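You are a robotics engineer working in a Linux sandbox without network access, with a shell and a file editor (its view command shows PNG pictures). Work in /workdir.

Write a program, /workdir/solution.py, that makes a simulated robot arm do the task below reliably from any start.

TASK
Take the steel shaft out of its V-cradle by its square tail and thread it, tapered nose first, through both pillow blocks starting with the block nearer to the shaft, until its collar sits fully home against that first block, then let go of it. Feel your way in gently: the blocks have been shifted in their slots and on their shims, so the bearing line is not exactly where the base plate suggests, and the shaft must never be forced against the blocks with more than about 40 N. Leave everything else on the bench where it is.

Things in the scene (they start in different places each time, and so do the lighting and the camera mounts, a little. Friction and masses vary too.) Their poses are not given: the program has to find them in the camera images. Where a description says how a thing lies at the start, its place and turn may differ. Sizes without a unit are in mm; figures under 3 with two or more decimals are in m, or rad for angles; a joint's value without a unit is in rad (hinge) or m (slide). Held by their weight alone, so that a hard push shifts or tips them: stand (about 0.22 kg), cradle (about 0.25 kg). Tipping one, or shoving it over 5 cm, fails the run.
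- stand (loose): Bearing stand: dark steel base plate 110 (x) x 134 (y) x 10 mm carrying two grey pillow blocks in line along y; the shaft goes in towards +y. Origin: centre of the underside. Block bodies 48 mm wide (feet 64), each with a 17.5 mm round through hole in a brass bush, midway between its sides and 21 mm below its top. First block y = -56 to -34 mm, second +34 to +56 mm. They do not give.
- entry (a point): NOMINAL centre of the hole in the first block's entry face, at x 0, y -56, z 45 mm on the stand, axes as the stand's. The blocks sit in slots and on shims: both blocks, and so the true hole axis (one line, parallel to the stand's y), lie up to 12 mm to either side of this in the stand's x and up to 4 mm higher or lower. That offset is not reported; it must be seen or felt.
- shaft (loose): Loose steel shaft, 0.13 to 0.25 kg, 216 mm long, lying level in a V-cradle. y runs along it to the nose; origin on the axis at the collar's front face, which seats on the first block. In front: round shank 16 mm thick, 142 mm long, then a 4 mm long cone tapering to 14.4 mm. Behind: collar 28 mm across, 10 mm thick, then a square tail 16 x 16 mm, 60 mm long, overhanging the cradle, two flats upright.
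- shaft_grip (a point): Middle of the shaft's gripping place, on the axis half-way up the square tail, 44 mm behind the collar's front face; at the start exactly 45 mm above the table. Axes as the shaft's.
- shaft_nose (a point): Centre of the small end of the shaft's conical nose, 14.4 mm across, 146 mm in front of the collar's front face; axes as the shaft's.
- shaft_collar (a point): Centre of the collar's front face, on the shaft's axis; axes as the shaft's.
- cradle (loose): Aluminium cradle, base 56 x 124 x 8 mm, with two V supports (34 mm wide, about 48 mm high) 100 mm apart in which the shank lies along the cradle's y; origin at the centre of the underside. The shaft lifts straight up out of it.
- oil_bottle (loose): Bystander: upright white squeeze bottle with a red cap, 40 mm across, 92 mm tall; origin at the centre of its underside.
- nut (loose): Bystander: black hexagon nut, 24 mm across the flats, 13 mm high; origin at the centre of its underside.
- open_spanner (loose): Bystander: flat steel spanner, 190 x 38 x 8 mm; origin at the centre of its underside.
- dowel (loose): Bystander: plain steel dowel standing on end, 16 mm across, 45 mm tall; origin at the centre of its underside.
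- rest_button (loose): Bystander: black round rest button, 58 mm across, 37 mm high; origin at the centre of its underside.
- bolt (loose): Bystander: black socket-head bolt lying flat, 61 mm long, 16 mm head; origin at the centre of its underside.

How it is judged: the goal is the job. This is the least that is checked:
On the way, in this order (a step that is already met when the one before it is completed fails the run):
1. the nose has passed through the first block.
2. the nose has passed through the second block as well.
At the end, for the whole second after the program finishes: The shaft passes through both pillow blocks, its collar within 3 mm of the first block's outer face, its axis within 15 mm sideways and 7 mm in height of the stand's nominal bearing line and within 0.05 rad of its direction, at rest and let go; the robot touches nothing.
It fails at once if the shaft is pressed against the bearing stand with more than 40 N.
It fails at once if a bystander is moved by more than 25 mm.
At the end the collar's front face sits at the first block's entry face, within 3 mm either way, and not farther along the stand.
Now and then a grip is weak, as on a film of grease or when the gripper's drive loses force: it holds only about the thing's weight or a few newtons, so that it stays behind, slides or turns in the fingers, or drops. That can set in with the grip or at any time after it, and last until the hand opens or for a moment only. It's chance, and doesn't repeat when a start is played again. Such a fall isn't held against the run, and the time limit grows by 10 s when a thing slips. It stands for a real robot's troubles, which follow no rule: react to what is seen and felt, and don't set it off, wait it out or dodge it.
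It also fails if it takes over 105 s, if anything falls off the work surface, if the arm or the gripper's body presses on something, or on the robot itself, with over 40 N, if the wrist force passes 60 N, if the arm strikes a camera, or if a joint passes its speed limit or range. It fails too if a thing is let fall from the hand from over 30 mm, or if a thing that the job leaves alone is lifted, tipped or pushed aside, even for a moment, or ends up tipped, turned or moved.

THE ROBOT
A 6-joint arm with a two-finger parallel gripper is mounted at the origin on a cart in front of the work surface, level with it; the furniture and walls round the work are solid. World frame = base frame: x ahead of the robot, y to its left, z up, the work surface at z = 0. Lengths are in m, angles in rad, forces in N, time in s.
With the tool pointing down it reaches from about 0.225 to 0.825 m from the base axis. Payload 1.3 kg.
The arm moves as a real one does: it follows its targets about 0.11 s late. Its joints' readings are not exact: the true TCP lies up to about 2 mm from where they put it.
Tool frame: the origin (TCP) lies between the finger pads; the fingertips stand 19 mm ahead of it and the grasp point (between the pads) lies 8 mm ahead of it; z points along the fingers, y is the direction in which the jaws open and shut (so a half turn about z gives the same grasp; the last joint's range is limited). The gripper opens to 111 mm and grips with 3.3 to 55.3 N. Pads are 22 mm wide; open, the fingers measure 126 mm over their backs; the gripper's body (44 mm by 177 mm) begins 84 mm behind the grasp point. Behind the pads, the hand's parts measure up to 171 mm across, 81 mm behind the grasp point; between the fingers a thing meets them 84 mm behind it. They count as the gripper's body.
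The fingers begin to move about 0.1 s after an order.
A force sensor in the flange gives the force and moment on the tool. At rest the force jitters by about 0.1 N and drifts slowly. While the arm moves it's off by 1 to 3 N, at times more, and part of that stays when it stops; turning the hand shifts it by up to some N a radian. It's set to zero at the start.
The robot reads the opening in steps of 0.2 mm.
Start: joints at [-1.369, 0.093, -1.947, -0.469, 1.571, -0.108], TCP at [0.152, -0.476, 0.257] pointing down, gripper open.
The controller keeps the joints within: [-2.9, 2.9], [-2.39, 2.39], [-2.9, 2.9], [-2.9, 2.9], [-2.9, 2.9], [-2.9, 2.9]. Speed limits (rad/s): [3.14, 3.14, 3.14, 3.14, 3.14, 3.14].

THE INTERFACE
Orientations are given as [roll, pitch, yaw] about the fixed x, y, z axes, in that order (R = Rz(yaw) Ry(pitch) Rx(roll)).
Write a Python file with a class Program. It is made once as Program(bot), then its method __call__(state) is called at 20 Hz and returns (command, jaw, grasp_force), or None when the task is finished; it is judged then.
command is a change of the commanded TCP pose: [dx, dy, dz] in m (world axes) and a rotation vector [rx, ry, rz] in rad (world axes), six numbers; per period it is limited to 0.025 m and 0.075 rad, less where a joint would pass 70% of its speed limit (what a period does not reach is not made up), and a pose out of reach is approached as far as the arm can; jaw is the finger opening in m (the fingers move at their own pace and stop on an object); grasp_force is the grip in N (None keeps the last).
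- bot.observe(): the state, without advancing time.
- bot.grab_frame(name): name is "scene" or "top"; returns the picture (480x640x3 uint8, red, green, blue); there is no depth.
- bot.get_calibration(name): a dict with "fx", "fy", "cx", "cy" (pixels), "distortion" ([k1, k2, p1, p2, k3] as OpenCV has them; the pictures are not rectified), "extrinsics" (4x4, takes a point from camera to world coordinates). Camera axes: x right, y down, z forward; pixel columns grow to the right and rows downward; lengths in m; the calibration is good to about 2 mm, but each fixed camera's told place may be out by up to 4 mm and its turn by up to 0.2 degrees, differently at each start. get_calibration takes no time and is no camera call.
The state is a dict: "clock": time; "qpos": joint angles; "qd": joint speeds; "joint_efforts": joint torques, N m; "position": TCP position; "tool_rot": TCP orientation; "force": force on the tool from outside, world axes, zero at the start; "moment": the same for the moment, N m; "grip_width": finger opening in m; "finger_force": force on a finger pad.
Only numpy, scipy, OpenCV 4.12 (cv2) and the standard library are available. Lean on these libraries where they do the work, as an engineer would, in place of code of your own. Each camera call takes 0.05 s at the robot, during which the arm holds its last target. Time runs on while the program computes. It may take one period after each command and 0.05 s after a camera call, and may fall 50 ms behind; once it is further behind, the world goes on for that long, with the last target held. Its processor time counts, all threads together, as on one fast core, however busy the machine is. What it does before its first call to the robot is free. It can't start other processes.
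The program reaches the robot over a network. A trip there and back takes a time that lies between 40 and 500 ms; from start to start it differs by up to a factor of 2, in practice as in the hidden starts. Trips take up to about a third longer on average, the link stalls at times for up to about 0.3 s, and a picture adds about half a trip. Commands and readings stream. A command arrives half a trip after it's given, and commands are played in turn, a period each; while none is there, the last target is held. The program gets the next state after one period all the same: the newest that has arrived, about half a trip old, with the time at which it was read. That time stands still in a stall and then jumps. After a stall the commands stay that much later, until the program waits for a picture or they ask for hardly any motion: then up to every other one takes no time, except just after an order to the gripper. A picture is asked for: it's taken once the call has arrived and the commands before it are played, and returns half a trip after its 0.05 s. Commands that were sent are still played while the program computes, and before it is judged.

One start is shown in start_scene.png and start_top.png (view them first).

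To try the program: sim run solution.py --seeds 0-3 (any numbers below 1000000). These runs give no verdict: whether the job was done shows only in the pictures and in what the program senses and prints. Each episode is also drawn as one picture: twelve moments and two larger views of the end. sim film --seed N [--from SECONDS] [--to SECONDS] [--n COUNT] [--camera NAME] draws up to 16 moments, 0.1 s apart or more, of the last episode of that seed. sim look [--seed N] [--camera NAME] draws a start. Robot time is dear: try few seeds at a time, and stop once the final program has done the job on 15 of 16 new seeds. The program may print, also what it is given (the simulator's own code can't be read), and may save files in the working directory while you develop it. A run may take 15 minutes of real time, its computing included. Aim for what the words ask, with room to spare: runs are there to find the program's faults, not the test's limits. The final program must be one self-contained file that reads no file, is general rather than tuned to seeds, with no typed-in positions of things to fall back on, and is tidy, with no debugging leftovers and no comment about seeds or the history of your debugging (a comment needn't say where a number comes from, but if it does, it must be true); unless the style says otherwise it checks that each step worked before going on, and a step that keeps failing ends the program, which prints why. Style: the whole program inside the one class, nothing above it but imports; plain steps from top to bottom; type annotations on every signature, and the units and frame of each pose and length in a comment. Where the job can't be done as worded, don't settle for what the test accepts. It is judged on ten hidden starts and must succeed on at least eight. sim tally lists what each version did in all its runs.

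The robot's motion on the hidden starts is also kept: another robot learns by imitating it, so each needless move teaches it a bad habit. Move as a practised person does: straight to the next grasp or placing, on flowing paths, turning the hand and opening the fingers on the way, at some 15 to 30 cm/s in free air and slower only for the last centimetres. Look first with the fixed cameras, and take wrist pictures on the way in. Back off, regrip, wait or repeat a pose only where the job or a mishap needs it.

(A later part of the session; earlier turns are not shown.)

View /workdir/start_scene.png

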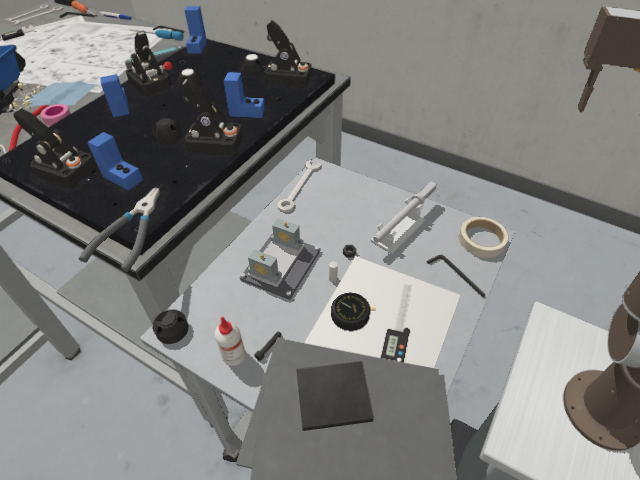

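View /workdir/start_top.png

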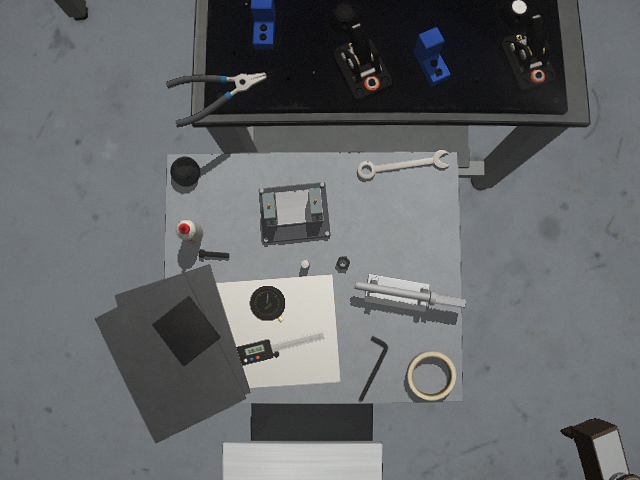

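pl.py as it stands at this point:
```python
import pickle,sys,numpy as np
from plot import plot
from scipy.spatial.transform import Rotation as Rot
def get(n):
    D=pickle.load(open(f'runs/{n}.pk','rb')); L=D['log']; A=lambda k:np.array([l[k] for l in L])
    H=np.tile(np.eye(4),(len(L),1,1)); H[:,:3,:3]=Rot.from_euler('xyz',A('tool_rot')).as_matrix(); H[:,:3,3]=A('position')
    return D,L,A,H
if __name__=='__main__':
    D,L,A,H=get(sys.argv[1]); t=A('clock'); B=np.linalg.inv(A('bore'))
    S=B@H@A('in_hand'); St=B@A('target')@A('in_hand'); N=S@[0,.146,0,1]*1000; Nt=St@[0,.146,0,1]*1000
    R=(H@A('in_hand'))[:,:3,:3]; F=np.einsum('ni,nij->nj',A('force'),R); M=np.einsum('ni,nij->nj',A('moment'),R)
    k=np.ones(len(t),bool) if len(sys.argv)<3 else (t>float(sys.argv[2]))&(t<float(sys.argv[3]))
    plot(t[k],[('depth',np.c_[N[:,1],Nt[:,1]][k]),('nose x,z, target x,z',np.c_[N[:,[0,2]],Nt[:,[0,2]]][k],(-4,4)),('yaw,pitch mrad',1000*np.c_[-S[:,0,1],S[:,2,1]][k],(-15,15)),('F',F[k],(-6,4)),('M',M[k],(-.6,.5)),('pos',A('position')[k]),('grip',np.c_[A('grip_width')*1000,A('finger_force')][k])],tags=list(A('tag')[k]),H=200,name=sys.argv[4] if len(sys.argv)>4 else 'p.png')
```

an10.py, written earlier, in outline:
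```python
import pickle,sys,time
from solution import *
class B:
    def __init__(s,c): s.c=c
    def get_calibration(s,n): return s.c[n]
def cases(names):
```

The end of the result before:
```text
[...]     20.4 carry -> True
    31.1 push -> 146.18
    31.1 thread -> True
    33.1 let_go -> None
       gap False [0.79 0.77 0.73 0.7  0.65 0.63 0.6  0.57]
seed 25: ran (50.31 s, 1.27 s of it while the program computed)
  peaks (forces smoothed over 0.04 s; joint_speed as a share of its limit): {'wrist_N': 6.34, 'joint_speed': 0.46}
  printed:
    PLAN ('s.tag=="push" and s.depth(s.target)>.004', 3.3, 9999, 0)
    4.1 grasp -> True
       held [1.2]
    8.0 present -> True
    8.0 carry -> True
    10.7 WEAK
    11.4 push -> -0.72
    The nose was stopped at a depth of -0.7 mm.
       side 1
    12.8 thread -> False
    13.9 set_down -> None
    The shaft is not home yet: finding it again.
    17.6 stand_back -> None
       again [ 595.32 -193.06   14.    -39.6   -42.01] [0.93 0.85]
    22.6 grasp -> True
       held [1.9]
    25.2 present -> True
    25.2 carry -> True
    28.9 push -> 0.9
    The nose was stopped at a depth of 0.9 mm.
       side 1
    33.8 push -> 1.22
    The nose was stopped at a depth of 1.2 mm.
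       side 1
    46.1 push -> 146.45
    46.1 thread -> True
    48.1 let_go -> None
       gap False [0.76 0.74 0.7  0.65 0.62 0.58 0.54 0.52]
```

```bash
cd /workdir && export OMP_NUM_THREADS=1 OPENBLAS_NUM_THREADS=1 && python3 pl.py h25 24 47 p.png; cat > an32.py <<'E'
from an10 import *
ims=[]
for n in sys.argv[1:]:
    D=pickle.load(open(f'runs/{n}.pk','rb')); L=D['log']
    for c in D['pics']: print(n,c['tag'],(c['x'][12:17]*1000).round(2))
    for c in [c for c in D['pics'] if len(c['frames'])==1][:2]:
        p=Program(B(D['cal'])); p.frames,p.state,p.in_hand,p.x,p.cov=c['frames'],c['state'],c['in_hand'].copy(),c['x'].copy(),c['cov'].copy()
        p.follow_stand(False); p.measure_hold(); Bo=p.bore(); S=np.linalg.solve(Bo,p.hand()@p.in_hand); k=5
        X,Y=np.meshgrid(np.arange(45,-45,-1/k),np.arange(130,-200,-1/k),indexing='ij'); Z=np.where(Y>-5,.021,0)
        P=(np.dstack([X/1000,Y/1000,Z,1+0*X])@Bo.T)[...,:3]
        im=cv2.remap(c['frames']['top'][...,::-1].copy(),np.float32(p.project('top',P,p.x)),None,cv2.INTER_CUBIC)
        pt=lambda x,y:(int((130-y)*k),int((45-x)*k))
        for y in (0,90): cv2.rectangle(im,pt(24,y),pt(-24,y+22),(0,0,255))
        for x in (-8,8):
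            a,b=[(S@[x/1000,y,0,1])*1000 for y in (0,.146)]; cv2.line(im,pt(*a[:2]),pt(*b[:2]),(0,0,255))
        ims.append(im)
cv2.imwrite('m.png',np.vstack(ims))
E
python3 an32.py h25 d11
```

View /workdir/m.png

View /workdir/p.png

```text
h25 start [0. 0. 0. 0. 0.]
h25 present [621.93  26.52 -53.72 -11.8   -2.79]
h25 start [622.37  26.5  -51.77 -11.8   -2.79]
h25 present [622.99  26.46 -53.47 -11.8   -2.79]
h25 start [623.4   26.47 -52.22 -11.8   -2.79]
d11 start [0. 0. 0. 0. 0.]
d11 present [ 647.08   83.71 -191.44   -7.62    2.73]
d11 present [ 647.43   83.62 -190.84   -7.62    2.73]
d11 start [ 647.97   83.55 -191.86   -7.62    2.73]
```

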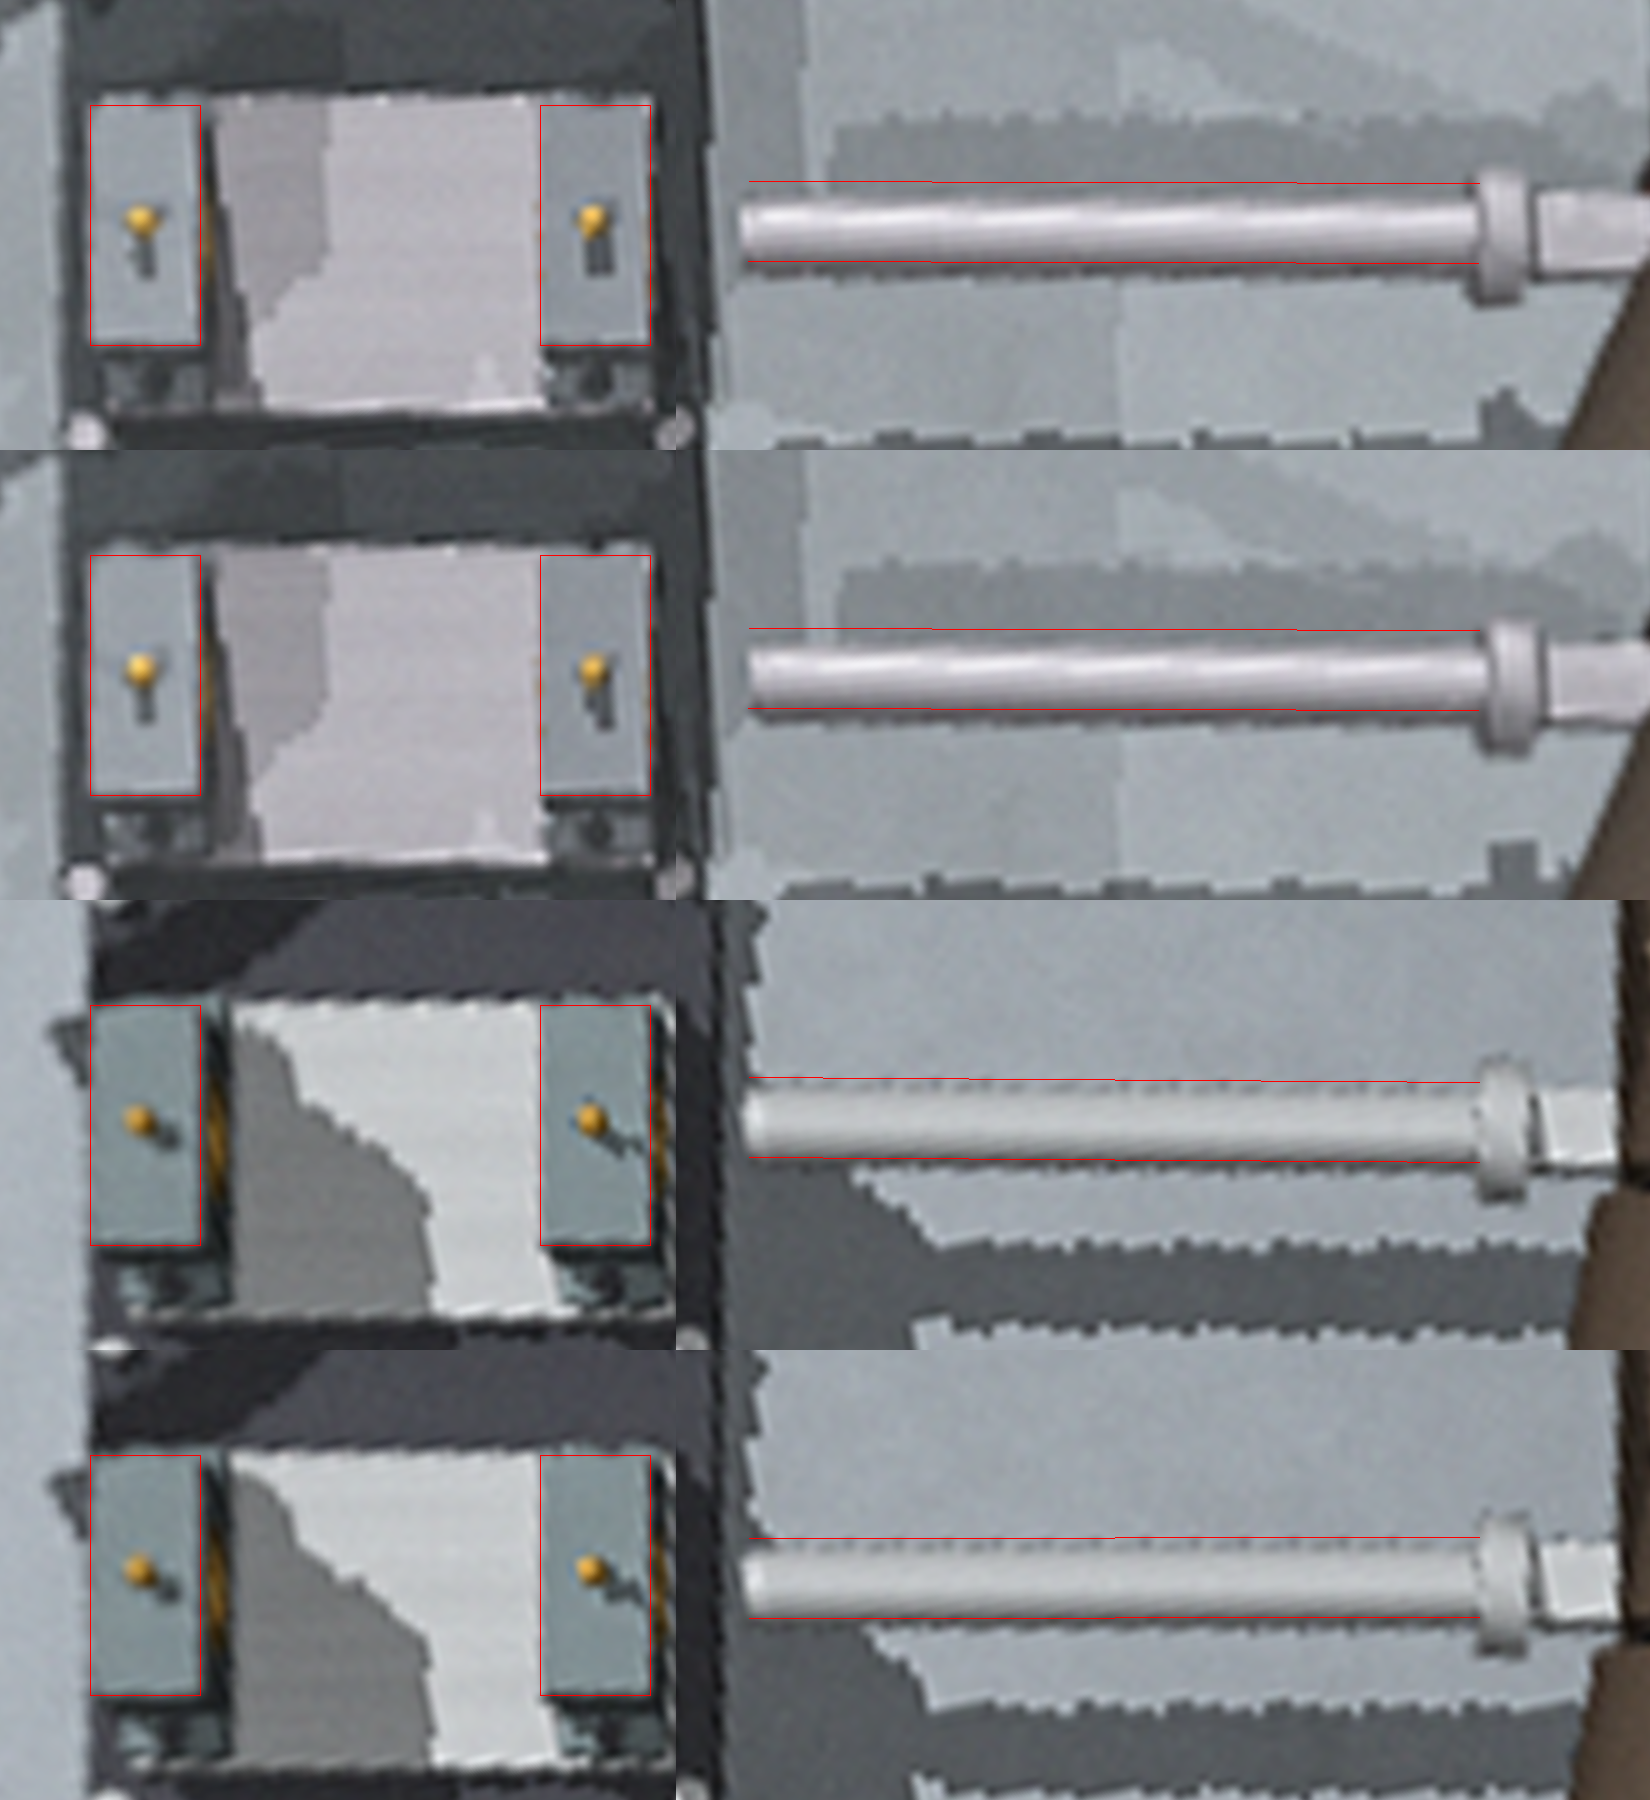

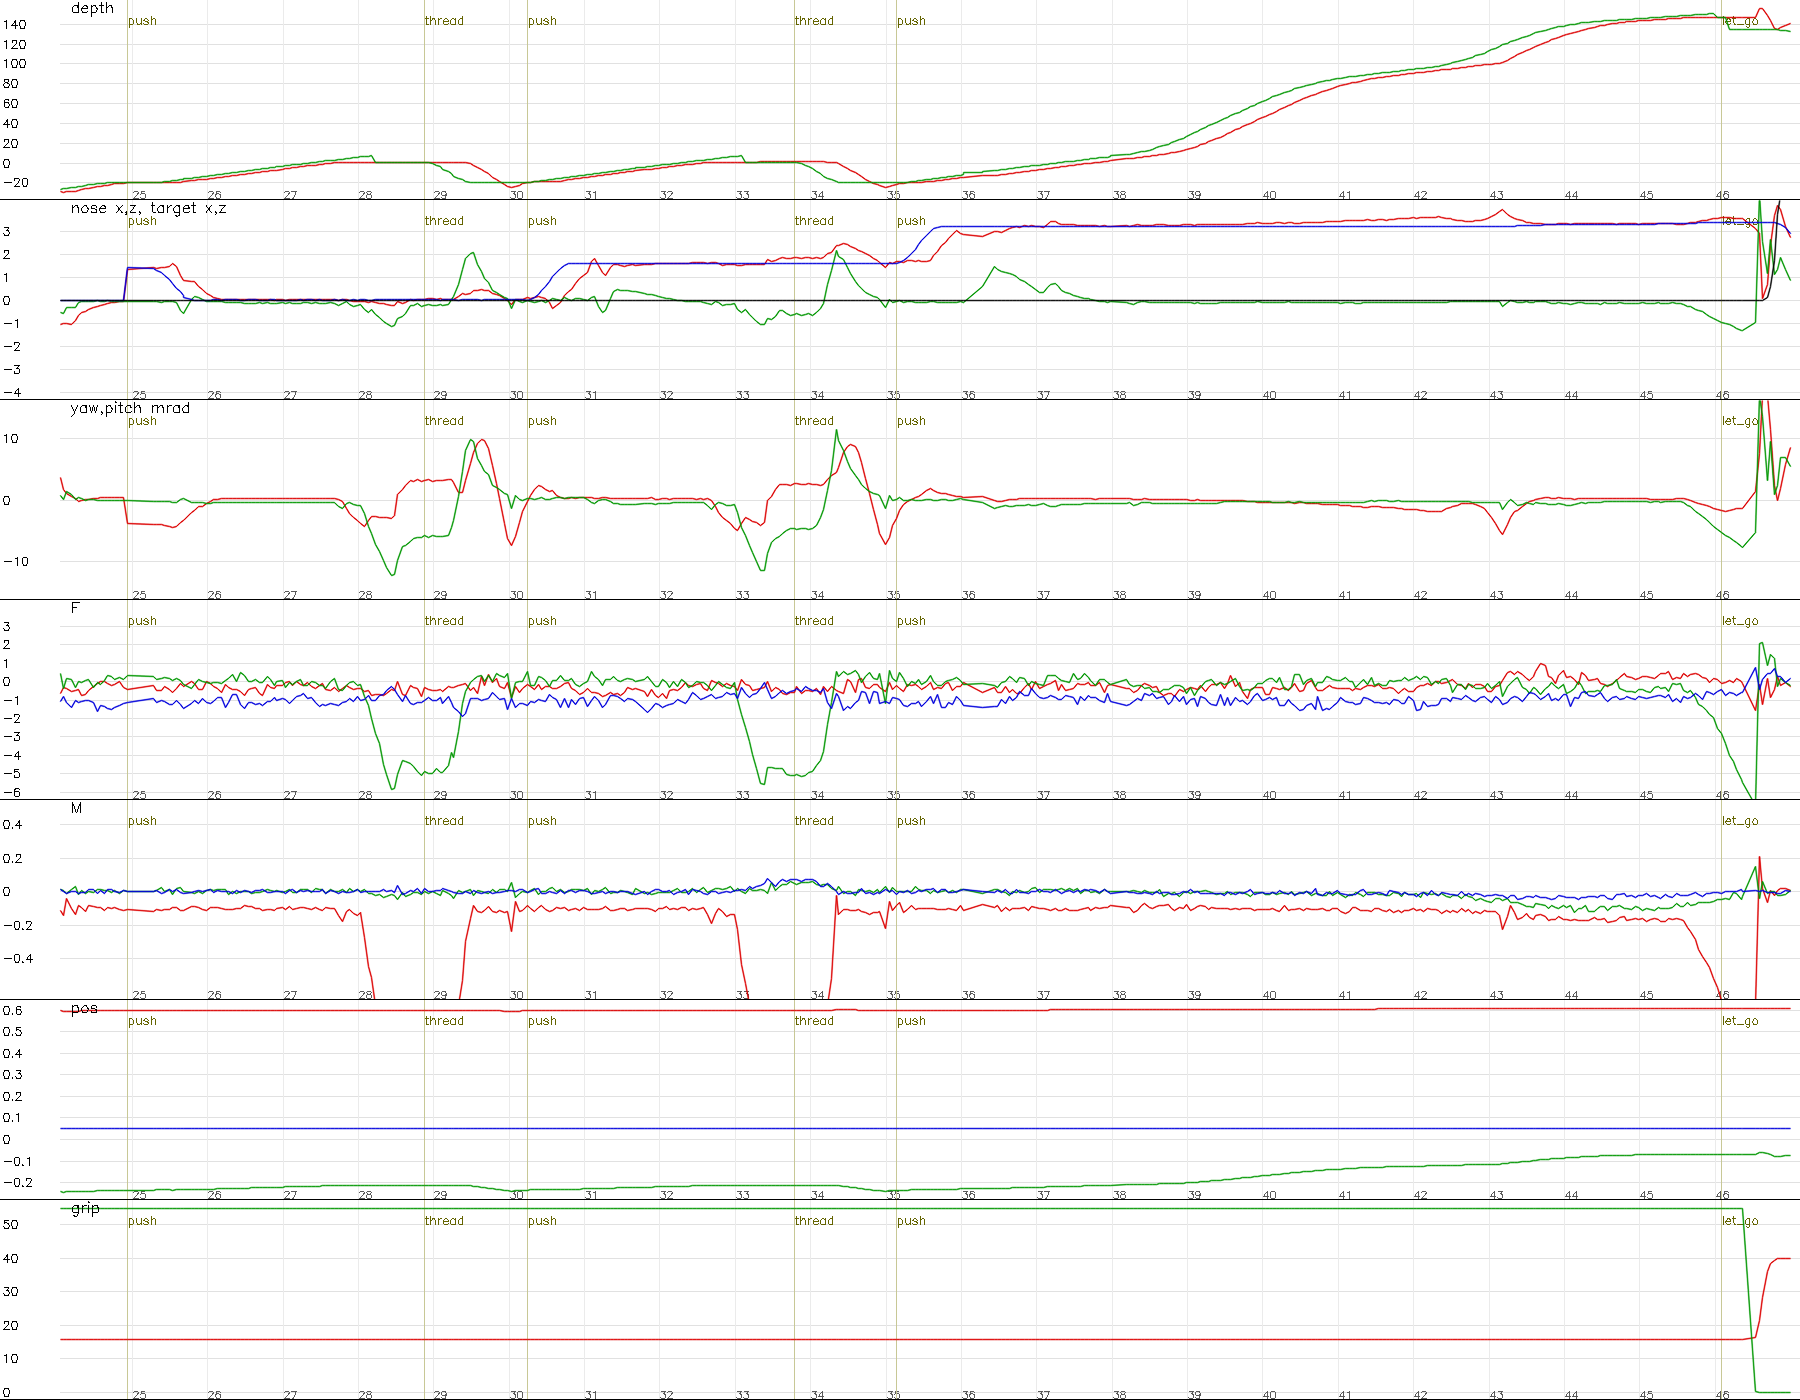

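```bash
cd /workdir && export OMP_NUM_THREADS=1 OPENBLAS_NUM_THREADS=1 && cat > an33.py <<'E'
from pl import *
from an10 import B,Program,coords
import glob,os,cv2
known={'c8':-.06,'c9':1.14,'c10':.61,'c12':1.01,'c14':-.64}
out=[]
for n in ['c%d'%i for i in (1,2,3,4,5,6,7,8,9,10,12,14)]+'d11 d13 d16 d17 f19 f20 f21 f22 f23 g23 g26 h24 h25'.split():
    D,L,A,H=get(n); t=A('clock'); cs=[c for c in D['pics'][1:] if len(c['frames'])==1] or [D['pics'][1]]
    c=cs[-1] if n[0]!='c' else D['pics'][1]; p=Program(B(D['cal']))
    p.frames,p.state,p.in_hand,p.x,p.cov=c['frames'],c['state'],c['in_hand'].copy(),c['x'][:22].copy(),c['cov'][:22,:22].copy()
    p.follow_stand(False); p.measure_hold(); p.in_hand=p.in_hand@p.frame([.0005,0,0])
    N=np.linalg.inv(p.bore())@H@p.in_hand@[0,.146,0,1]*1000; k=np.isin(A('tag'),['push','start'])&(t>c['state']['clock'])
    M=A('moment')@p.bore()[:3,:3]; m=k&(N[:,1]>6)&(N[:,1]<25)&(abs(N[:,2])<4); i0=np.where(m)[0][0]; m&=t<t[i0]+2.5
    b=k&(N[:,1]<-5)&(N[:,1]>-21)&(t<t[i0])&(t>t[i0]-4); f=-(np.median(M[m,1])-np.median(M[b,1]))/.21; x=np.median(N[m,0])
    e,w=(x+f/.8+.75*np.sign(f),.3) if abs(f)>.15 else (x,.6)
    if n in known: e,w=known[n],.3
    xy,I=coords(p,p.hand()@p.in_hand); out.append((n,e,w,xy,I.mean(1))); print(n,'%.2f'%e,w,end=' | ')
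pickle.dump(out,open('hold.pk','wb'))
ims=[]
for n,e,w,xy,g in out:
    im=np.full((230,380,3),255,np.uint8)
    for x in (-8,0,8): cv2.line(im,(190+10*x,0),(190+10*x,230),(200,200,200))
    for lo,hi,col in((20,75,(200,0,0)),(75,135,(0,0,220))):
        m=(xy[:,1]>lo)&(xy[:,1]<hi)
        for x,v in zip(xy[m,0]+e,g[m]): cv2.circle(im,(int(190+10*x),int(260-v)),1,col,-1)
    cv2.putText(im,'%s %.1f +-%.1f'%(n,e,w),(5,15),0,.5,0); im[-1]=0; im[:,-1]=0; ims.append(im)
cv2.imwrite('m.png',np.vstack([np.hstack(ims[i:i+5]) for i in range(0,25,5)]))
E
python3 an33.py
```

View /workdir/m.png

```text
c1 2.36 0.6 | c2 -1.01 0.3 | c3 -0.12 0.3 | c4 -0.47 0.3 | c5 0.07 0.3 | c6 1.96 0.6 | c7 1.24 0.3 | c8 -0.06 0.3 | c9 1.14 0.3 | c10 0.61 0.3 | c12 1.01 0.3 | c14 -0.64 0.3 | d11 1.96 0.6 | d13 0.04 0.6 | d16 0.49 0.6 | d17 1.83 0.3 | f19 0.52 0.6 | f20 0.54 0.6 | f21 0.68 0.6 | f22 0.40 0.6 | f23 -0.14 0.6 | g23 0.33 0.6 | g26 0.45 0.6 | h24 0.80 0.6 | h25 3.76 0.6 |
```

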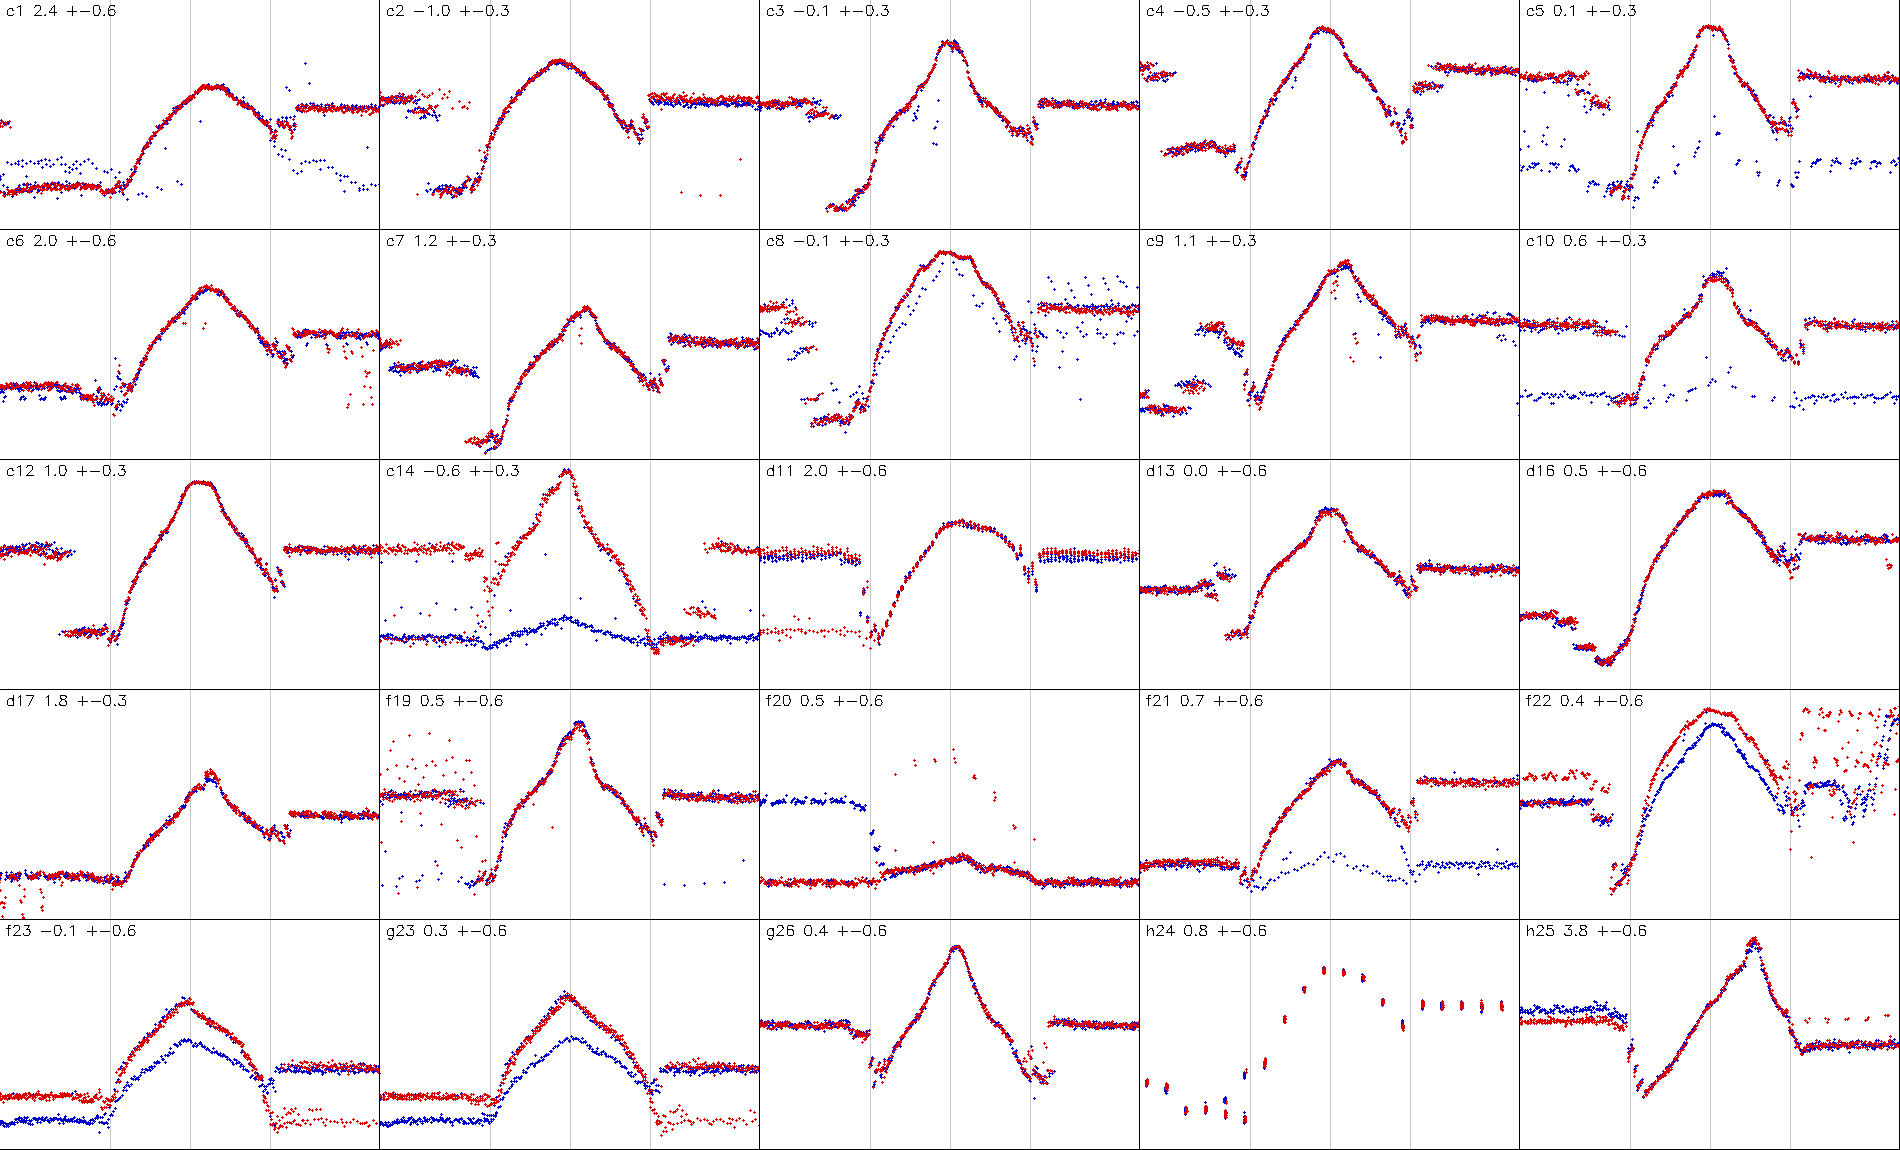

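```bash
cd /workdir && export OMP_NUM_THREADS=1 OPENBLAS_NUM_THREADS=1 && cat > an34.py <<'E'
import pickle,numpy as np
np.set_printoptions(precision=1,suppress=True,linewidth=250)
D=pickle.load(open('hold.pk','rb'))
def mis(across,grey,kind,R=8,ramp=1.9,W=9.8):
    inside,sine=np.clip((R-abs(across))/ramp+.5,0,1),np.clip(across/R,-.97,.97); cos=np.sqrt(1-sine**2)
    T=[inside*cos,np.exp(-(across/1.3)**2/2),inside]
    if kind>=1: T+=[inside*sine,(1-inside)*(across>0),(1-inside)*(across<0)]
    if kind>=2: T+=[inside*sine*cos]
    if kind>=3: T+=[inside*sine**2,inside*sine*cos**2]
    if kind==4: T+=[np.exp(-((across-c)/1.3)**2/2) for c in(-4,-2,2,4)]
    Bs,w=np.dstack(T),np.clip(((W if kind else 6.)-abs(across))/.5,0,1)
    wb=Bs.transpose(0,2,1)*w[:,None]; lv=np.linalg.solve(wb@Bs+1e-4*np.eye(len(T)),wb@grey[:,None])
    left=(w*(grey-(Bs@lv)[...,0])**2).sum(1); sp=(w*(grey-(w@grey/w.sum(1))[:,None])**2).sum(1)
    ok=(lv[:,0,0]>0)&(lv[:,:2,0].sum(1)>10) if kind<3 else True
    return np.where(ok,np.log((left+1)/(sp+1)),0)
off=np.arange(-6,6.01,.1); an,sl=np.meshgrid(off,np.arange(-.02,.02,.001))
def cost(xy,g,**k):
    c=0
    for mid in(30,60,90,120):
        m=(abs(xy[:,1]-mid)<15)&(abs(xy[:,0])<20); c=c+np.interp(an+sl*(mid-146),off,mis(xy[m,0]-off[:,None],g[m],**k))/4
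    return c
V={'ridge':dict(kind=0)}
for k in(1,2,3,4):
    for R,ramp,W in((8,1.9,9.8),(8.6,.8,10.5),(8.3,1.4,11)): V[f'k{k} R{R}']=dict(kind=k,R=R,ramp=ramp,W=W)
C={v:[cost(xy,g,**k) for n,e,w,xy,g in D] for v,k in V.items()}; E=np.array([d[1] for d in D])
print(' '*22,[d[0] for d in D])
for v in V:
    for a in (0,.3,1):
        if v=='ridge' and a: continue
        r=E+np.array([an.flat[(c+a*c0).argmin()] for c,c0 in zip(C[v],C['ridge'])])
        print('%-10s %.1f m %.2f s %.2f'%(v,a,r.mean(),r.std()),r)
E
python3 an34.py
```

```text
                       ['c1', 'c2', 'c3', 'c4', 'c5', 'c6', 'c7', 'c8', 'c9', 'c10', 'c12', 'c14', 'd11', 'd13', 'd16', 'd17', 'f19', 'f20', 'f21', 'f22', 'f23', 'g23', 'g26', 'h24', 'h25']
ridge      0.0 m 0.71 s 1.04 [ 2.4 -1.  -0.1 -0.5  0.1  2.   1.2 -0.1  1.2  0.6  1.1 -0.7  2.1  0.1  0.5  1.8  0.4  0.4  0.8  0.4 -0.3  0.2  0.4  0.9  3.7]
k1 R8      0.0 m 0.45 s 1.31 [ 0.9 -0.1 -0.1 -0.3  0.1  1.7  1.1 -1.1  0.9  0.4  0.8 -0.4  1.1 -0.1 -0.5  1.5  0.9  3.   0.9 -2.  -0.3  0.6  0.3 -2.2  4. ]
k1 R8      0.3 m 0.78 s 1.10 [ 2.3 -1.  -0.1 -0.5  0.1  1.9  1.2 -0.1  0.9  0.6  0.9 -0.6  1.8  0.   0.5  1.6  0.8  2.9  0.4  0.4 -0.1  0.4  0.4  0.8  3.9]
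k1 R8      1.0 m 0.71 s 1.03 [ 2.4 -1.  -0.1 -0.5  0.1  2.   1.2 -0.1  1.1  0.6  1.  -0.6  2.   0.   0.5  1.8  0.5  0.5  0.7  0.4 -0.1  0.3  0.4  0.8  3.8]
k1 R8.6    0.0 m 0.49 s 1.35 [ 2.  -1.3 -0.2 -0.7  0.1  1.1  0.8 -1.7  0.3  1.2  0.5 -0.1  0.3  0.6 -0.2  1.3  1.   3.7  0.1 -1.4  0.1  1.2  0.7 -1.2  4.1]
k1 R8.6    0.3 m 0.60 s 0.98 [ 1.7 -1.  -0.1 -0.6  0.1  1.9  1.1 -0.1  0.4  0.6  0.9 -0.4  2.1  0.2  0.4  1.6  0.4  0.  -0.1  0.3  0.1  0.4  0.5  0.7  3.8]
k1 R8.6    1.0 m 0.67 s 1.02 [ 2.4 -1.  -0.1 -0.5  0.1  1.9  1.1 -0.1  0.5  0.6  1.  -0.6  2.1  0.1  0.5  1.8  0.4  0.   0.7  0.4  0.1  0.3  0.4  0.8  3.8]
k1 R8.3    0.0 m 0.61 s 1.17 [ 2.2 -1.  -0.  -0.6  0.7  1.4  0.9  0.4  0.3  1.8  0.7 -0.6 -0.   1.4 -0.1  1.3  1.6  1.4  0.2 -1.7 -0.3  1.1  0.7 -0.7  4. ]
k1 R8.3    0.3 m 0.66 s 0.98 [ 2.3 -1.  -0.  -0.5  0.1  1.8  1.1  0.   0.4  0.6  0.9 -0.4  2.   0.5  0.4  1.6  0.5  0.7  0.2  0.5 -0.   0.3  0.5  0.2  3.8]
k1 R8.3    1.0 m 0.71 s 1.02 [ 2.4 -1.  -0.1 -0.5  0.1  2.   1.2 -0.1  0.5  0.6  1.  -0.6  2.1  0.2  0.5  1.8  0.4  0.7  0.7  0.4 -0.   0.3  0.4  0.8  3.8]
k2 R8      0.0 m 0.06 s 2.34 [-3.3 -0.1 -0.  -0.4  0.1 -3.1  1.2 -0.8  0.8  0.4  0.8  4.7  1.8 -0.1 -4.9 -2.8  0.9  4.9  0.9 -2.2 -0.4  0.6  0.3 -2.2  4.4]
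k2 R8      0.3 m 0.58 s 1.37 [-3.3 -1.  -0.1 -0.5  0.1  1.9  1.2 -0.1  1.1  0.6  1.  -0.6  1.8  0.   0.5  1.7  0.8  2.9  0.5  0.4 -0.2  0.3  0.4  0.8  4.3]
k2 R8      1.0 m 0.71 s 1.05 [ 2.4 -1.  -0.1 -0.5  0.1  2.   1.2 -0.1  1.1  0.6  1.  -0.7  2.   0.   0.5  1.8  0.5  0.6  0.7  0.4 -0.1  0.3  0.4  0.8  3.9]
k2 R8.6    0.0 m -0.17 s 2.32 [-3.6 -1.  -0.  -0.7  0.4 -3.1  1.1  0.   0.1  1.2  0.7 -0.2  0.1  0.7 -4.9 -3.2  1.4  5.5 -4.2 -0.   0.1  1.1  0.8 -1.   4.4]
k2 R8.6    0.3 m 0.75 s 1.09 [ 2.3 -1.  -0.  -0.5  0.2  1.9  1.2  0.   0.6  1.2  1.  -0.8  2.2  0.4  0.5  1.8  0.9 -0.1  0.7  0.3  0.1  0.3  0.5  0.7  4.3]
k2 R8.6    1.0 m 0.71 s 1.05 [ 2.4 -1.  -0.1 -0.5  0.1  2.   1.2 -0.1  1.2  0.6  1.  -0.6  2.1  0.2  0.5  1.8  0.5 -0.1  0.8  0.4 -0.   0.3  0.4  0.8  3.9]
k2 R8.3    0.0 m 0.23 s 2.14 [-3.4 -0.9 -0.  -0.5  0.7 -3.1  1.1  0.2  0.4  1.8  0.7 -0.6 -0.   1.3 -5.   1.6  1.9  5.4  0.3 -1.7 -0.3  1.1  0.8 -0.5  4.4]
k2 R8.3    0.3 m 0.75 s 1.11 [ 2.4 -1.  -0.  -0.5  0.8  1.9  1.1  0.  -0.1  1.9  0.9 -0.9  2.1  0.9  0.5  1.7  0.5  0.7  0.5  0.5 -0.   0.3  0.5 -0.1  4.2]
k2 R8.3    1.0 m 0.72 s 1.03 [ 2.4 -1.  -0.  -0.5  0.1  2.   1.2 -0.1  0.6  0.6  1.  -0.6  2.1  0.2  0.5  1.8  0.5  0.7  0.7  0.4 -0.1  0.3  0.4  0.8  3.9]
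k3 R8      0.0 m -0.94 s 3.14 [-3.6  0.6  0.1 -5.6  0.5 -3.7  1.2 -2.7  0.6  0.3 -2.   2.7  1.6  0.  -5.5 -4.   1.   6.1 -4.8 -2.7 -5.3 -4.6  0.2  1.5  4.5]
k3 R8      0.3 m 0.65 s 2.07 [-3.6 -0.9 -0.  -0.5  0.1  2.   1.2 -0.8  0.6  0.6  1.   2.7  1.9  0.1  0.5  1.8  0.9  6.1 -4.8  0.4  0.4  0.2  0.4  1.9  3.9]
k3 R8      1.0 m 0.73 s 1.05 [ 2.4 -1.  -0.1 -0.5  0.1  2.   1.2 -0.1  1.1  0.6  1.  -0.7  2.1  0.   0.5  1.8  0.5  0.8  0.8  0.4 -0.1  0.2  0.4  0.9  3.9]
k3 R8.6    0.0 m -0.57 s 3.05 [-3.6  0.6  0.1 -0.7  0.5 -3.6  1.6 -3.1  0.3  1.5  1.1  2.6  2.3  0.8 -5.5 -3.2  1.8  6.1 -4.6 -2.4 -5.1 -4.4  1.2 -3.   4.5]
k3 R8.6    0.3 m 0.74 s 1.40 [-3.6 -1.  -0.  -0.5  0.3  1.9  1.2  0.   0.5  1.2  1.1  2.5  2.2  0.6  0.5  1.8  1.1  1.7  0.8  0.3 -0.1  0.2  0.4  0.9  4.4]
k3 R8.6    1.0 m 0.74 s 1.02 [ 2.4 -1.  -0.  -0.5  0.2  2.   1.2  0.   1.2  0.6  1.1 -0.6  2.1  0.2  0.5  1.8  0.5  0.5  0.8  0.4 -0.2  0.2  0.4  0.9  3.7]
k3 R8.3    0.0 m -0.66 s 3.17 [-3.6 -0.8  0.1 -0.5  1.  -3.4  1.1 -2.2  2.4  2.1  0.8  2.1  2.8  0.8 -5.5 -3.5  2.4  6.  -4.9 -2.3 -5.5 -5.1 -2.6 -2.8  4.5]
k3 R8.3    0.3 m 0.79 s 1.40 [-3.6 -0.9 -0.  -0.5  0.8  2.   1.1  0.  -0.2  2.2  1.   2.1  2.4  1.3  0.5  1.8  2.1  0.6  0.9  0.3 -0.   0.3  0.4  0.9  4.1]
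k3 R8.3    1.0 m 0.72 s 1.02 [ 2.4 -1.  -0.  -0.5  0.1  2.   1.2  0.   0.6  0.6  1.  -0.6  2.1  0.2  0.5  1.8  0.5  0.6  0.8  0.4 -0.2  0.3  0.4  0.9  3.8]
k4 R8      0.0 m -1.53 s 2.20 [-3.6 -2.3 -1.7 -2.9  0.5 -2.2 -0.7 -2.8 -1.5  0.3 -1.6  2.3  1.7 -0.1 -2.6 -4.2  1.1 -2.9 -3.9 -2.8 -5.8 -5.2 -1.   1.5  2. ]
k4 R8      0.3 m -0.08 s 2.12 [-3.6 -0.9 -1.6 -0.5  0.1  1.9  1.2 -2.7  0.8  0.6  1.   2.3  2.2 -0.1 -2.6  1.8  1.  -0.8 -3.9  0.5  0.4 -5.2  0.3  1.9  3.8]
k4 R8      1.0 m 0.74 s 1.06 [ 2.4 -1.  -0.1 -0.5  0.1  2.   1.2 -0.1  1.2  0.6  1.  -0.7  2.1  0.   0.5  1.8  0.5  1.3  0.8  0.4 -0.3  0.2  0.4  0.9  3.8]
k4 R8.6    0.0 m -1.52 s 2.51 [-3.6  0.9  0.9 -4.4  0.6 -2.5  1.6 -2.4 -1.5  0.9 -1.3  2.   2.3  0.5 -2.4 -3.3  1.7 -5.5 -3.8 -2.8 -5.4 -5.5 -1.2 -4.4  0.6]
k4 R8.6    0.3 m 0.01 s 2.34 [-3.6 -1.  -0.  -0.5  0.5  2.   1.2  0.   0.3  1.5  1.1  2.   2.3  0.4 -2.4  1.8  1.8  1.7 -3.8  0.3 -5.4 -5.5  1.3  0.9  3.4]
k4 R8.6    1.0 m 0.76 s 1.03 [ 2.4 -1.  -0.1 -0.5  0.2  2.   1.2  0.   1.2  0.6  1.1 -0.6  2.2  0.2  0.5  1.8  0.5  1.1  0.8  0.4 -0.2  0.2  0.4  0.9  3.7]
k4 R8.3    0.0 m -1.45 s 2.88 [-3.6 -0.8  0.2 -5.1  1.  -3.8  2.  -2.3  2.4  1.4  0.6  2.   2.8  0.8 -2.3 -4.2  2.5 -5.5 -3.7 -4.  -5.5 -5.1 -1.5 -5.2  0.6]
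k4 R8.3    0.3 m 0.06 s 2.63 [ 2.2 -0.9 -0.  -0.5  1.   2.   0.9  0.1  2.4  2.3  1.   1.9  2.4  1.5  0.5  1.9  2.5 -5.5 -3.7 -3.3 -5.5 -5.1 -1.3  0.9  3.8]
k4 R8.3    1.0 m 0.71 s 1.03 [ 2.4 -1.  -0.  -0.5  0.1  2.   1.2  0.   0.6  0.6  1.  -0.7  2.1  0.2  0.5  1.8  0.4  0.6  0.8  0.4 -0.2  0.3  0.4  0.9  3.8]
```

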